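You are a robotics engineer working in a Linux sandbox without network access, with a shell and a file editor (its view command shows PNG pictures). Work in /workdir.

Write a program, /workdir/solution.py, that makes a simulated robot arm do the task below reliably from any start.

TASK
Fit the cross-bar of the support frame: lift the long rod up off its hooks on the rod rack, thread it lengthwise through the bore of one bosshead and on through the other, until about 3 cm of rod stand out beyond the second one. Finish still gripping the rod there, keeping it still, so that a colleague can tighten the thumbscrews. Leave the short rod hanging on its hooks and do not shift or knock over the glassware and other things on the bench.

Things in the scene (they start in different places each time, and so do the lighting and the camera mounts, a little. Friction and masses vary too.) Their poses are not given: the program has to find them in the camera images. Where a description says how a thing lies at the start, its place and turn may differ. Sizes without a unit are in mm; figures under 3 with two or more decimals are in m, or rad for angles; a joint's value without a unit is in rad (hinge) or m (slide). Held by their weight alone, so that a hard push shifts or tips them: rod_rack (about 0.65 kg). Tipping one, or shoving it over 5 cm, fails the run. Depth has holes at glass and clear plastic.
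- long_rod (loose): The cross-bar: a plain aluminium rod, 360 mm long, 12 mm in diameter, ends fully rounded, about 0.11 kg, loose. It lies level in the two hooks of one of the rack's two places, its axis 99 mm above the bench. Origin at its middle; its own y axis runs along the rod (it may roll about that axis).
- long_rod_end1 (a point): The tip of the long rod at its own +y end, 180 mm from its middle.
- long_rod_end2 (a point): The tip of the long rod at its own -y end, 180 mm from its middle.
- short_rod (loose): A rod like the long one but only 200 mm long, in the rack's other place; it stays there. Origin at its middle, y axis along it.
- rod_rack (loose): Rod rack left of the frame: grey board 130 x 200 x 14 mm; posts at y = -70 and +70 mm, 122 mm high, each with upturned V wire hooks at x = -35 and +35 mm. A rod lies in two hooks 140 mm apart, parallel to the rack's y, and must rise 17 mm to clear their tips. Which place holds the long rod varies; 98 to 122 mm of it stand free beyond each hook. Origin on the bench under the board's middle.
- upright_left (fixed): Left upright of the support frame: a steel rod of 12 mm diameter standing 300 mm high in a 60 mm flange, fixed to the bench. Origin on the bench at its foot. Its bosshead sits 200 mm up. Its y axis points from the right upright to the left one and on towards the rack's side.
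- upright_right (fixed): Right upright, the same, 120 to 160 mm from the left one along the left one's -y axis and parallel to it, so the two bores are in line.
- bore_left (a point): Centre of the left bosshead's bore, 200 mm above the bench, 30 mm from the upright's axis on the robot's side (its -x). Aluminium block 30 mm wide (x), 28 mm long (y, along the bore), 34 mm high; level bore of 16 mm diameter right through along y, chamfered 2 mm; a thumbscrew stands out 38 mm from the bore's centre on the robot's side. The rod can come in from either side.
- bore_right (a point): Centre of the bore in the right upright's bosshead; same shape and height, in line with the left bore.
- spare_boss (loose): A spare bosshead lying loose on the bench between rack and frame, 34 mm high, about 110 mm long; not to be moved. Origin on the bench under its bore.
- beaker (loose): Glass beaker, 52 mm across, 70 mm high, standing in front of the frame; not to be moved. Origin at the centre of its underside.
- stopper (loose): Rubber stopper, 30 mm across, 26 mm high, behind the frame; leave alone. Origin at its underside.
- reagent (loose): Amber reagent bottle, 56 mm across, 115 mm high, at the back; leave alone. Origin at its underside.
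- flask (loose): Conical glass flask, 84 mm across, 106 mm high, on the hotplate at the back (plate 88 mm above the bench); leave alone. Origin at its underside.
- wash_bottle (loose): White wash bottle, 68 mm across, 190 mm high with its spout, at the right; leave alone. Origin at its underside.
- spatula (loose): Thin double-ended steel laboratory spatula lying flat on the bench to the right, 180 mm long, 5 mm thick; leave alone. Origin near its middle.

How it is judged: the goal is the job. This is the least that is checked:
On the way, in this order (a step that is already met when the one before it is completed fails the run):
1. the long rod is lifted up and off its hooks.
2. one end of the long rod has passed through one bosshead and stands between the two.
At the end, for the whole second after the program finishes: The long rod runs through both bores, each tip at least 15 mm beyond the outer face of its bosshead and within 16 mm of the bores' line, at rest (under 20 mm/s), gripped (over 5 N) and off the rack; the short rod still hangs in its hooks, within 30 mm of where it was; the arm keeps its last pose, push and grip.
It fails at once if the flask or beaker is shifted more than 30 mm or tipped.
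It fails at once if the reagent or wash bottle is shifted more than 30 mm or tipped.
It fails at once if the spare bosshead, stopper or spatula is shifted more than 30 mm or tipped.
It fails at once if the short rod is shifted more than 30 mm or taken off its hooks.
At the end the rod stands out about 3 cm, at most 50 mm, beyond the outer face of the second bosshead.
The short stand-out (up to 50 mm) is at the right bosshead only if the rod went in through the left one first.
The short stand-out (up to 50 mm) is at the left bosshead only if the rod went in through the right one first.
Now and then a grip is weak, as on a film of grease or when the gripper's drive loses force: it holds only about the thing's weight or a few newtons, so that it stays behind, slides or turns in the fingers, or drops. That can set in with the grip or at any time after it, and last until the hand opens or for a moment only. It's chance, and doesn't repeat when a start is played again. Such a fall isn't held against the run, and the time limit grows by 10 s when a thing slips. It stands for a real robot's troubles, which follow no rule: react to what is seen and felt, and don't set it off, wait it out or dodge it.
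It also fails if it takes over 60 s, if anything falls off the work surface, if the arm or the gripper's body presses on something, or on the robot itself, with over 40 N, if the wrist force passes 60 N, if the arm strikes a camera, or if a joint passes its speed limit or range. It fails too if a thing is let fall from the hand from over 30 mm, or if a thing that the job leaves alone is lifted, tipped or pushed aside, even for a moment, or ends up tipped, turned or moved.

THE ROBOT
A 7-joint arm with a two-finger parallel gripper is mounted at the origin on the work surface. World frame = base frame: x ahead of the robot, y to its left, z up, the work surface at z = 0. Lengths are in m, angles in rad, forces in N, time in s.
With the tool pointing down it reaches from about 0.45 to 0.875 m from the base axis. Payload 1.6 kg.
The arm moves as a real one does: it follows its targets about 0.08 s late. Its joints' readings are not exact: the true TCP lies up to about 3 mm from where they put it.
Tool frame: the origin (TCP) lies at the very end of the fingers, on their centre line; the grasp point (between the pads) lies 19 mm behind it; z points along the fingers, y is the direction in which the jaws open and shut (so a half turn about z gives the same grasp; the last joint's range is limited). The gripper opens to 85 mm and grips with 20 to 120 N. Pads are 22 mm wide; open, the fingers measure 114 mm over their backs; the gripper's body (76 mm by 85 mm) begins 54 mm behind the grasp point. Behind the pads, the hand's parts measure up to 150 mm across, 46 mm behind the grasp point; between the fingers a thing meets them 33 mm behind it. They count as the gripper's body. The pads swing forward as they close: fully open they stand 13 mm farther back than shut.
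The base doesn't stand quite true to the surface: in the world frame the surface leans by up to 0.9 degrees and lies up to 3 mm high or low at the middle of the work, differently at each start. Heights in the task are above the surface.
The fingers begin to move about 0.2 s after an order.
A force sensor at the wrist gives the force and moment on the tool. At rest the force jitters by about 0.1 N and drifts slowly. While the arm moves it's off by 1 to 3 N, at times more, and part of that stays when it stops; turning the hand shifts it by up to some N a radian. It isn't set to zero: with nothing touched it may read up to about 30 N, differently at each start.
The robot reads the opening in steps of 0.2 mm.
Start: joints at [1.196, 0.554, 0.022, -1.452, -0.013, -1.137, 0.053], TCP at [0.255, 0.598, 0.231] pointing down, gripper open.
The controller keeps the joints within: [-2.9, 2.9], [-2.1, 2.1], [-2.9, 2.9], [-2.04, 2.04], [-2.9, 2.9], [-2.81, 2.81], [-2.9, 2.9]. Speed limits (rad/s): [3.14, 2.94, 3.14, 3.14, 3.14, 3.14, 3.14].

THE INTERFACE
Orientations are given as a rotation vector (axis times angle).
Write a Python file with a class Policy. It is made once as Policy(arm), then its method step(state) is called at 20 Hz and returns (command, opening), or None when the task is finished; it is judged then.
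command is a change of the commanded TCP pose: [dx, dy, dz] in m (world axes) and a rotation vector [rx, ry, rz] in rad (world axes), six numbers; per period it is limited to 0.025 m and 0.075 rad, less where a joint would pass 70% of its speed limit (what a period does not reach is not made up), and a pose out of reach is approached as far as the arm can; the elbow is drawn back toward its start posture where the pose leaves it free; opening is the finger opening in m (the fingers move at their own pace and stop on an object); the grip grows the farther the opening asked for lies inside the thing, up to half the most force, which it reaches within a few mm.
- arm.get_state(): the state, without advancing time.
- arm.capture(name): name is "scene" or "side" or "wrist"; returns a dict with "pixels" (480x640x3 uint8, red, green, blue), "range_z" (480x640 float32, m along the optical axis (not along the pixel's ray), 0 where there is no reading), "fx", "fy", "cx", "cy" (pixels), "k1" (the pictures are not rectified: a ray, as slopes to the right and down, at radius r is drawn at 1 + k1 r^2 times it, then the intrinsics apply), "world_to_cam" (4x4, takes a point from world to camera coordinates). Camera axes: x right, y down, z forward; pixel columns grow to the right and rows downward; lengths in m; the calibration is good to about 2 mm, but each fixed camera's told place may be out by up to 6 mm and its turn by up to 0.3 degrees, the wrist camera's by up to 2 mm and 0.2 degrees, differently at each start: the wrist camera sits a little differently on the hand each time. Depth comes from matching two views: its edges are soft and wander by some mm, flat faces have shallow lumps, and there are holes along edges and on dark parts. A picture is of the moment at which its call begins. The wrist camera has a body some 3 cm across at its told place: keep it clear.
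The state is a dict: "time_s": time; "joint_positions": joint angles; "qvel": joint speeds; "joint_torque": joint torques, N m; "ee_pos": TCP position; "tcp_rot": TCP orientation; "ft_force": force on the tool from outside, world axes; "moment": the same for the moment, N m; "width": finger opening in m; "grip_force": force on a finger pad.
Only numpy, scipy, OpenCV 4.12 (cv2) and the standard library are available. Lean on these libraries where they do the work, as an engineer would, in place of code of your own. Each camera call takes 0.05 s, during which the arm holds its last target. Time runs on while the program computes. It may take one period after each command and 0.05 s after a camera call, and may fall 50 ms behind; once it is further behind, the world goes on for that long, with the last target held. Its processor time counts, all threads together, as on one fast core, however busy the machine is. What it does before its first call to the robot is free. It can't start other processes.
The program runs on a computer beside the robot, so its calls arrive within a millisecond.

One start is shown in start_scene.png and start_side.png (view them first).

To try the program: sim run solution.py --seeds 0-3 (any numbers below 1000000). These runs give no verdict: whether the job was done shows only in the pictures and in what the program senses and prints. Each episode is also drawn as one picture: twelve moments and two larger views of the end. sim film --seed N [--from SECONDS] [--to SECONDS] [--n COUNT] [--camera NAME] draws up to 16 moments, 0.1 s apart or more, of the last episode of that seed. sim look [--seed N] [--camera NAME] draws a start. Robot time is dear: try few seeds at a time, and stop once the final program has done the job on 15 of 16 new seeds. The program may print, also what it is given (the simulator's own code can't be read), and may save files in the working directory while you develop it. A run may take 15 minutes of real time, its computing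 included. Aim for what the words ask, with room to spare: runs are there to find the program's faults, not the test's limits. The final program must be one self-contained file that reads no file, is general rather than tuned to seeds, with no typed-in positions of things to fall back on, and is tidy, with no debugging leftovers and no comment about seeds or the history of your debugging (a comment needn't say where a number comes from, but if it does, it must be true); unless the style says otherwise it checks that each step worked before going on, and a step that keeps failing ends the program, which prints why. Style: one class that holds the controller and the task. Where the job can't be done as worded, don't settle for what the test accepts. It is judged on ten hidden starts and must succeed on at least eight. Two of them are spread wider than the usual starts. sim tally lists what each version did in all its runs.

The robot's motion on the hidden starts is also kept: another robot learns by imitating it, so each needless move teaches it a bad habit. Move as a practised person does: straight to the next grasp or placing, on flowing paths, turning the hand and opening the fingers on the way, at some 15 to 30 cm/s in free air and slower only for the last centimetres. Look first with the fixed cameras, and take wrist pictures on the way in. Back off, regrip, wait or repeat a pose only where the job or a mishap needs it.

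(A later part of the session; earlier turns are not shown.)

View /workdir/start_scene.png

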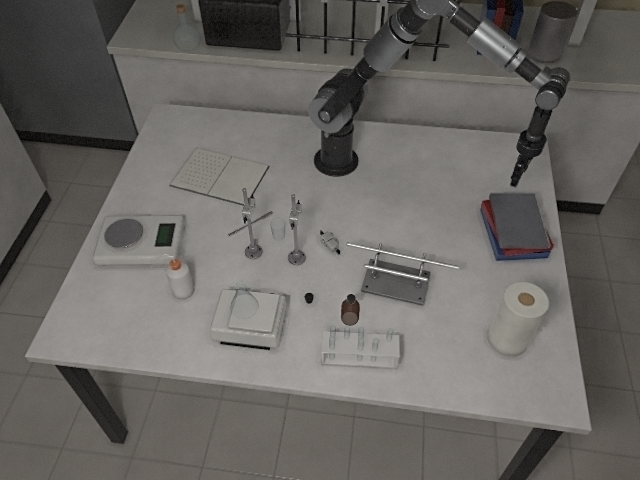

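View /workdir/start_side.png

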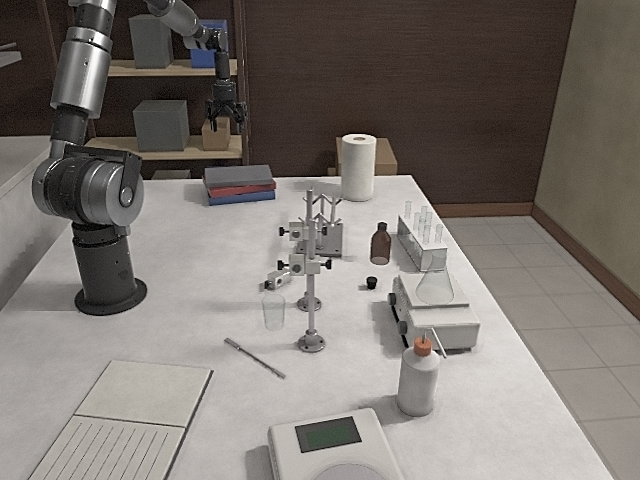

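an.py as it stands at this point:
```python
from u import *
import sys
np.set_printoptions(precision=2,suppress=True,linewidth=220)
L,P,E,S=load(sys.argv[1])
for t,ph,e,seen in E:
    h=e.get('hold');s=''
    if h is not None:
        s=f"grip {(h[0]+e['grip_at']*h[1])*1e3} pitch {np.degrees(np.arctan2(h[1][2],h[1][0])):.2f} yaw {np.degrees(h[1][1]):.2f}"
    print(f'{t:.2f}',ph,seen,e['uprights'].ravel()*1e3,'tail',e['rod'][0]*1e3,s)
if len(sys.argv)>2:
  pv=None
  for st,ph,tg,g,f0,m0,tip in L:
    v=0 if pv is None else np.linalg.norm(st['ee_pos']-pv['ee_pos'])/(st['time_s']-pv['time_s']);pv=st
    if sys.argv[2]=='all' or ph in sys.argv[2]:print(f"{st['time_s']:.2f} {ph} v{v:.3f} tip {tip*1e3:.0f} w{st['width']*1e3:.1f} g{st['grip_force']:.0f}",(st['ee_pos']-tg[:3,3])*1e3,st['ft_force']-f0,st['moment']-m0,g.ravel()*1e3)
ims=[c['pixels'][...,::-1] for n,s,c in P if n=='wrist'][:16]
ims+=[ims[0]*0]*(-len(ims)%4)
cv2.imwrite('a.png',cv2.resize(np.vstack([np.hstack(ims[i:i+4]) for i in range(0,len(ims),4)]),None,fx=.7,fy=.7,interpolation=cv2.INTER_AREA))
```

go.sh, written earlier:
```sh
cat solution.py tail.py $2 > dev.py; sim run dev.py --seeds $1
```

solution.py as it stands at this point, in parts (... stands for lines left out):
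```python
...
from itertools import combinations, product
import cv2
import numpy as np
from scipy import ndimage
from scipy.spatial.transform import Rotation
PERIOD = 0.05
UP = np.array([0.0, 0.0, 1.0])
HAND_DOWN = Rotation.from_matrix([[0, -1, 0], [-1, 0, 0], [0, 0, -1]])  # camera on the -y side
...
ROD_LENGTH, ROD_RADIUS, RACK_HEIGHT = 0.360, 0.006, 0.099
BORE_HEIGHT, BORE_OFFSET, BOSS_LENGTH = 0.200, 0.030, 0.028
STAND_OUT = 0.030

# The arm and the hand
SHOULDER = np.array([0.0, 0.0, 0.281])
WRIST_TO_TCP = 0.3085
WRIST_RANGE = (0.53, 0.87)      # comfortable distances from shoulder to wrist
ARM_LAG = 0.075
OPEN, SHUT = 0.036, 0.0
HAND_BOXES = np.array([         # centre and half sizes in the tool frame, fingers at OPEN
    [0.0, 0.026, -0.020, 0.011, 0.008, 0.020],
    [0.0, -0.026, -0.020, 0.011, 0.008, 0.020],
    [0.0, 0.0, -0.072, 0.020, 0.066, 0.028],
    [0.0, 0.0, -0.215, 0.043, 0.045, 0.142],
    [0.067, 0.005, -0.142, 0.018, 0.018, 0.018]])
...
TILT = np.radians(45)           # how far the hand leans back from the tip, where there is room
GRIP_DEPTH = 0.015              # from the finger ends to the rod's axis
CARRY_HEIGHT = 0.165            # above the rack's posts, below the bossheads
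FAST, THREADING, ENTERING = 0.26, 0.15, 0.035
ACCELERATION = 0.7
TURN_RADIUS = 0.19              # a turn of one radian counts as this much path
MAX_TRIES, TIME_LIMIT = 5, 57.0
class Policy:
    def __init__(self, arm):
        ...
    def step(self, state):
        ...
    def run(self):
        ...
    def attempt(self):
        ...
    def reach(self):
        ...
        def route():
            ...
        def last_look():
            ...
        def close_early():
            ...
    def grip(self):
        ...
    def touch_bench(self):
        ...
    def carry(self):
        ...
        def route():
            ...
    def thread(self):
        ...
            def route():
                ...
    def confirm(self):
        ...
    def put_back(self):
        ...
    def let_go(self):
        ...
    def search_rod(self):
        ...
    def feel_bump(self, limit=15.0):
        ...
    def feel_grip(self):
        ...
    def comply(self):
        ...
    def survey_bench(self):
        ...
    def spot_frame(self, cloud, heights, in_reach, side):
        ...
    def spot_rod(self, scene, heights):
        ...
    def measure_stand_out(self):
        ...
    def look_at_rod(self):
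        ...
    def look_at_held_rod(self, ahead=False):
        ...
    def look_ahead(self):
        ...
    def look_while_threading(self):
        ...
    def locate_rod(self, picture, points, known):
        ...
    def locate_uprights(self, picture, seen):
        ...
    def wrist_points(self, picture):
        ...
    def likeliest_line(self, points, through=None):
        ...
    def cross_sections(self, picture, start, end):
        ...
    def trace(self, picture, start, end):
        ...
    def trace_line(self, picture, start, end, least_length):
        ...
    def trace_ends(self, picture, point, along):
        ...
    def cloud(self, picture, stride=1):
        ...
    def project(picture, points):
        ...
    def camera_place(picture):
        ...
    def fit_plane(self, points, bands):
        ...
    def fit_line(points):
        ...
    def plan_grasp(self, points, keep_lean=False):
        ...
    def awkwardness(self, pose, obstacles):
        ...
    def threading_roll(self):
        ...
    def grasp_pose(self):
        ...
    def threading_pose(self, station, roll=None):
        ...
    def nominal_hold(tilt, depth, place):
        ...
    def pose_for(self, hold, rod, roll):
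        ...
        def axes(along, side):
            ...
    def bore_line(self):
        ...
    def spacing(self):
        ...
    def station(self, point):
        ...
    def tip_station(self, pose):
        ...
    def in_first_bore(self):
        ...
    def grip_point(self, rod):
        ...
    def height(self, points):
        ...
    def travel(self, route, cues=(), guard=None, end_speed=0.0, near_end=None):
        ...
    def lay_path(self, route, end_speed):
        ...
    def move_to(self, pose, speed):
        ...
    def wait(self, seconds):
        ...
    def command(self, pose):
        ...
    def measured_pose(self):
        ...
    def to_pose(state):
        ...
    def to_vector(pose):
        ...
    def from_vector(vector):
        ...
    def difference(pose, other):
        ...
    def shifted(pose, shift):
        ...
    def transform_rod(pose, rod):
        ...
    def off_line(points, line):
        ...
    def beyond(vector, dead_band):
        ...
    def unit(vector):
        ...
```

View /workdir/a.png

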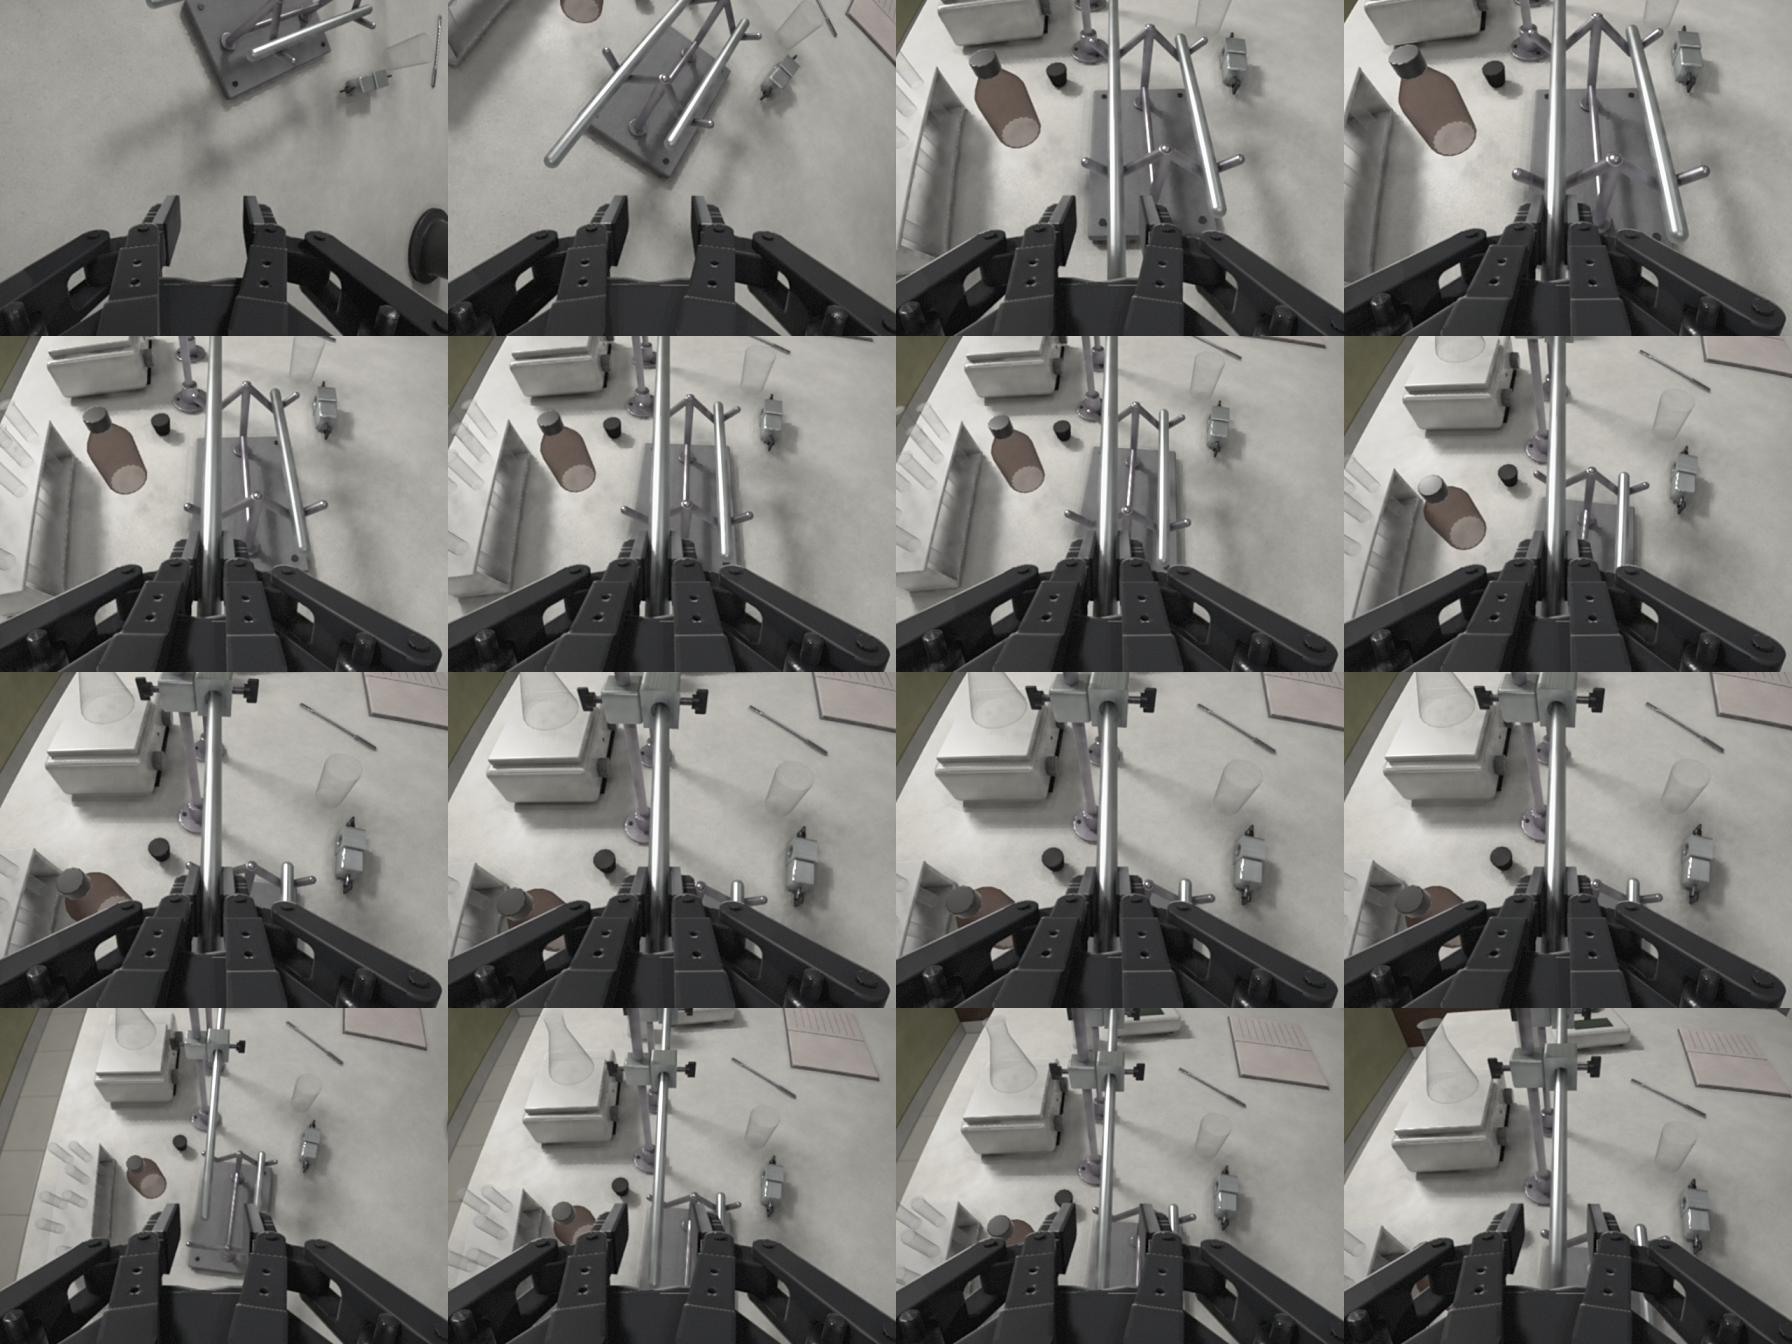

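```bash
cd /workdir; python3 an.py r0 thread | awk '$1>6.6 && $1<10' | grep -v '\[True' | cut -c1-150 | head -40
sed -i 's/^ARM_LAG = 0.075/ARM_LAG = 0.125                 # from sending a target to reaching it/' solution.py
cat > truth_tail.py <<'E'
class Policy(Policy):
    def run(s):
        m=s.survey_bench();e,a=s.bore_line();side=np.cross(UP,a)
        h=s.nominal_hold(np.radians(40),0,0);p=e-.2*a+(.11 if e[0]<.52 else -.08)*side+.07*UP
        T=s.pose_for(h,(p,a),0);T0=s.target;mid=T.copy();mid[:3,3]=[.5,.3,.33]
        yield from s.travel(lambda:[(T0,0,0),(mid,.33,.1),(T,.33,0)])
        yield from s.wait(.1)
        pic=s.arm.capture('wrist');s.locate_uprights(pic,s.wrist_points(pic));s.locate_uprights(pic,s.wrist_points(pic))
        print(s.upright_seen,s.uprights.ravel())
E
sh go.sh 0-13 truth_tail.py | grep -E 'True|False|r[0-9]|rror'
```

```text
6.62 thread v0.059 tip 136 w10.4 g59 [ 0.2  -0.87  0.36] [ 0.41 -0.07 -0.02] [ 0.04  0.02 -0.03] [0. 0. 0. 0. 0. 0.]
6.67 thread v0.045 tip 138 w10.4 g59 [ 0.15 -1.39  0.35] [ 1.05 -0.09  1.11] [ 0.03  0.01 -0.02] [0. 0. 0. 0. 0. 0.]
6.72 thread v0.035 tip 140 w10.4 g59 [ 0.24 -1.42  0.46] [-0.33 -0.73  1.52] [ 0.04 -0.   -0.02] [0. 0. 0. 0. 0. 0.]
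6.77 thread v0.030 tip 141 w10.4 g59 [ 0.31 -1.17  0.53] [-0.7  -1.    0.46] [ 0.02  0.   -0.01] [0. 0. 0. 0. 0. 0.]
6.82 thread v0.024 tip 142 w10.4 g59 [ 0.28 -0.64  0.41] [-0.   -0.4   0.61] [ 0.03  0.03 -0.02] [0. 0. 0. 0. 0. 0.]
6.87 thread v0.023 tip 143 w10.4 g59 [ 0.19 -0.03  0.2 ] [ 0.17  0.48 -0.13] [ 0.05  0.02 -0.02] [0. 0. 0. 0. 0. 0.]
6.92 thread v0.013 tip 144 w10.4 g59 [ 0.37  0.69 -0.33] [-0.29  5.87  0.54] [ 0.67  0.07 -0.1 ] [-0.02  0.   -0.15 -0.05  0.   -0.31]
6.97 thread v0.009 tip 144 w10.4 g59 [ 0.51  1.06 -0.76] [-0.58  9.35  0.84] [ 0.99  0.09 -0.2 ] [-0.08  0.01 -0.41 -0.16  0.01 -0.86]
7.02 thread v0.007 tip 144 w10.4 g59 [ 0.59  1.51 -1.1 ] [-0.45 11.2   1.25] [ 1.14  0.13 -0.27] [-0.14  0.01 -0.69 -0.31  0.02 -1.46]
7.07 thread v0.003 tip 144 w10.4 g60 [ 0.62  1.95 -1.24] [-1.04 12.09  1.62] [ 1.18  0.14 -0.3 ] [-0.22  0.02 -0.98 -0.46  0.03 -2.06]
7.12 thread v0.002 tip 144 w10.4 g60 [ 0.69  2.43 -1.26] [-1.24 12.81  1.87] [ 1.22  0.14 -0.32] [-0.29  0.02 -1.26 -0.62  0.05 -2.66]
7.17 thread v0.002 tip 144 w10.4 g60 [ 0.82  0.71 -1.32] [-1.55 14.51  2.35] [ 1.3   0.15 -0.35] [-0.37  0.03 -1.54 -0.78  0.06 -3.26]
7.22 thread v0.002 tip 144 w10.4 g60 [ 0.94 -2.78 -1.37] [-1.   14.13  2.21] [ 1.26  0.14 -0.36] [-0.37  0.03 -1.54 -0.78  0.06 -3.26]
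7.27 thread v0.005 tip 144 w10.4 g59 [ 0.87 -6.68 -1.24] [-0.02  9.35  2.36] [ 0.73  0.09 -0.28] [-0.37  0.03 -1.54 -0.78  0.06 -3.26]
7.32 thread v0.021 tip 144 w10.4 g59 [ 0.11 -9.79 -0.66] [-0.59  2.34  1.72] [-0.02  0.04 -0.09] [-0.37  0.03 -1.54 -0.78  0.06 -3.26]
7.37 thread v0.028 tip 143 w10.4 g59 [ -0.18 -10.92   0.3 ] [ 0.51 -0.87  0.76] [0.05 0.   0.03] [-0.37  0.03 -1.54 -0.78  0.06 -3.26]
7.42 thread v0.047 tip 141 w10.4 g59 [  0.18 -10.19   0.95] [-0.45 -1.5   1.5 ] [-0.02  0.02 -0.04] [-0.37  0.03 -1.54 -0.78  0.06 -3.26]
7.47 thread v0.060 tip 138 w10.4 g59 [ 0.67 -7.72  1.03] [ 1.11 -1.26  0.99] [-0.   -0.01 -0.  ] [-0.37  0.03 -1.54 -0.78  0.06 -3.26]
7.52 thread v0.057 tip 135 w10.4 g59 [ 0.71 -5.76  0.58] [0.09 0.12 0.98] [ 0.06  0.02 -0.01] [-0.37  0.03 -1.54 -0.78  0.06 -3.26]
7.57 thread v0.042 tip 133 w10.4 g59 [ 0.51 -3.74  0.06] [-0.03 -0.58  0.66] [ 0.04  0.   -0.02] [-0.37  0.03 -1.54 -0.78  0.06 -3.26]
7.62 thread v0.027 tip 131 w10.4 g59 [ 0.25 -2.44 -0.2 ] [ 0.07 -1.22  0.51] [-0.02 -0.01  0.02] [-0.37  0.03 -1.54 -0.78  0.06 -3.26]
7.67 thread v0.018 tip 131 w10.4 g59 [ 0.09 -1.58 -0.33] [-0.11 -0.39  0.87] [-0.07 -0.04  0.06] [-0.37  0.03 -1.54 -0.78  0.06 -3.26]
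7.72 thread v0.011 tip 130 w10.4 g59 [ 0.09 -0.57 -0.48] [0. 0. 0.] [-0.15 -0.07  0.13] [-0.37  0.03 -1.54 -0.78  0.06 -3.26]
7.82 thread v0.009 tip 129 w10.4 g59 [-0.24  3.38 -0.79] [-0.04 -0.06  0.13] [-0.23 -0.08  0.19] [-0.33  0.03 -1.49 -0.74  0.06 -3.2 ]
7.87 thread v0.004 tip 129 w10.4 g59 [-0.22  5.27 -0.62] [-0.19  0.38  0.42] [-0.18 -0.04  0.09] [-0.33  0.03 -1.49 -0.74  0.06 -3.2 ]
7.92 thread v0.017 tip 130 w10.4 g59 [-0.14  6.17 -0.68] [ 0.92  0.77 -0.01] [-0.17 -0.04  0.1 ] [-0.33  0.03 -1.49 -0.74  0.06 -3.2 ]
7.97 thread v0.042 tip 132 w10.4 g59 [-0.27  5.85 -0.51] [0.53 0.93 0.38] [-0.16 -0.06  0.1 ] [-0.33  0.03 -1.49 -0.74  0.06 -3.2 ]
8.02 thread v0.046 tip 134 w10.4 g59 [-0.4   5.29 -0.26] [0.5  1.38 0.07] [-0.14 -0.05  0.1 ] [-0.33  0.03 -1.49 -0.74  0.06 -3.2 ]
8.07 thread v0.045 tip 136 w10.4 g59 [-0.36  4.8  -0.1 ] [0.54 0.3  0.28] [-0.12 -0.05  0.1 ] [-0.33  0.03 -1.49 -0.74  0.06 -3.2 ]
8.12 thread v0.043 tip 139 w10.4 g59 [-0.28  4.38 -0.01] [ 0.38 -0.34 -0.09] [-0.11 -0.03  0.08] [-0.33  0.03 -1.49 -0.74  0.06 -3.2 ]
8.17 thread v0.042 tip 141 w10.4 g59 [-0.24  4.03 -0.03] [-0.29  0.23  0.48] [-0.12 -0.04  0.08] [-0.33  0.03 -1.49 -0.74  0.06 -3.2 ]
8.22 thread v0.041 tip 143 w10.4 g59 [-0.21  3.74 -0.08] [-0.21  0.37 -0.53] [-0.13 -0.04  0.08] [-0.33  0.03 -1.49 -0.74  0.06 -3.2 ]
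8.27 thread v0.021 tip 143 w10.4 g60 [ 0.38  3.53 -0.6 ] [-0.61 13.06  1.05] [ 1.12  0.04 -0.07] [-0.35  0.03 -1.78 -0.78  0.08 -3.8 ]
8.32 thread v0.010 tip 144 w10.4 g60 [ 0.83  1.71 -0.87] [-1.64 16.27  3.01] [ 1.34  0.17 -0.26] [-0.4   0.04 -2.06 -0.9   0.09 -4.4 ]
8.37 thread v0.001 tip 144 w10.4 g60 [ 0.88 -1.77 -0.98] [-1.4  14.86  2.16] [ 1.24  0.14 -0.26] [-0.4   0.04 -2.06 -0.9   0.09 -4.4 ]
8.42 thread v0.006 tip 143 w10.4 g59 [ 0.79 -5.67 -0.86] [-0.73  9.35  0.7 ] [ 0.69  0.06 -0.17] [-0.4   0.04 -2.06 -0.9   0.09 -4.4 ]
8.47 thread v0.018 tip 143 w10.4 g59 [ 0.11 -9.17 -0.46] [-0.16  3.    0.21] [0.09 0.01 0.01] [-0.4   0.04 -2.06 -0.9   0.09 -4.4 ]
8.52 thread v0.027 tip 142 w10.4 g59 [ -0.16 -10.54   0.53] [-0.68 -0.3  -0.47] [-0.12 -0.08  0.14] [-0.4   0.04 -2.06 -0.9   0.09 -4.4 ]
8.57 thread v0.053 tip 140 w10.4 g59 [ 0.22 -9.77  1.23] [ 0.47  1.04 -0.53] [-0.02  0.02 -0.04] [-0.4   0.04 -2.06 -0.9   0.09 -4.4 ]
8.62 thread v0.069 tip 136 w10.4 g59 [ 0.6  -6.84  1.22] [-0.46  1.94  0.05] [-0.02  0.01 -0.02] [-0.4   0.04 -2.06 -0.9   0.09 -4.4 ]
    [True, True] [ 0.4686 -0.0135  0.2009  0.4456 -0.1355  0.1996]
    r1  tilt/roll/at/roll [45.  0.  0.] 0.075
    [True, True] [ 0.4603 -0.1651  0.1965  0.4983 -0.303   0.1956]
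    r2  tilt/roll/at/roll [45.  0.  0.] 0.075
    [True, True] [ 0.5105 -0.0139  0.1967  0.4891 -0.1424  0.1951]
    r4  tilt/roll/at/roll [45.  0.  0.] 0.075
    [True, True] [ 0.5822 -0.1767  0.1941  0.5946 -0.3186  0.1932]
    r3  tilt/roll/at/roll [45.  0.  0.] 0.075
    [True, True] [ 0.5363 -0.1373  0.1995  0.5136 -0.2816  0.1994]
    r5  tilt/roll/at/roll [45.  0.  0.] 0.075
    [True, True] [ 0.6113 -0.0397  0.1944  0.6034 -0.1847  0.1923]
    r6  tilt/roll/at/roll [45.  0.  0.] 0.075
    [True, True] [ 0.6161 -0.2109  0.1977  0.6146 -0.3458  0.1968]
    r7  tilt/roll/at/roll [45.  0.  0.] 0.075
    [True, True] [ 0.4545  0.0043  0.1992  0.4434 -0.121   0.1971]
    r8  tilt/roll/at/roll [45.  0.  0.] 0.075
    [True, True] [ 0.4243 -0.2258  0.2003  0.4489 -0.3647  0.1999]
    r9  tilt/roll/at/roll [45.  0.  0.] 0.075
    [True, True] [ 0.4933 -0.0632  0.2003  0.516  -0.184   0.2006]
    r10  tilt/roll/at/roll [45.  0.  0.] 0.075
    [True, True] [ 0.477  -0.1899  0.1965  0.4586 -0.3434  0.1955]
    r11  tilt/roll/at/roll [ 20. -16.   0.] 0.075
    [True, True] [ 0.4503 -0.1435  0.1921  0.4273 -0.2654  0.1922]
    r12  tilt/roll/at/roll [45.  0.  0.] 0.075
    [True, True] [ 0.4644 -0.0613  0.2008  0.478  -0.1991  0.2015]
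    r13  tilt/roll/at/roll [45.  0.  0.] 0.075
    [True, True] [ 0.5956 -0.1546  0.1968  0.5867 -0.2758  0.1963]
    r14  tilt/roll/at/roll [45.  0.  0.] 0.075
```

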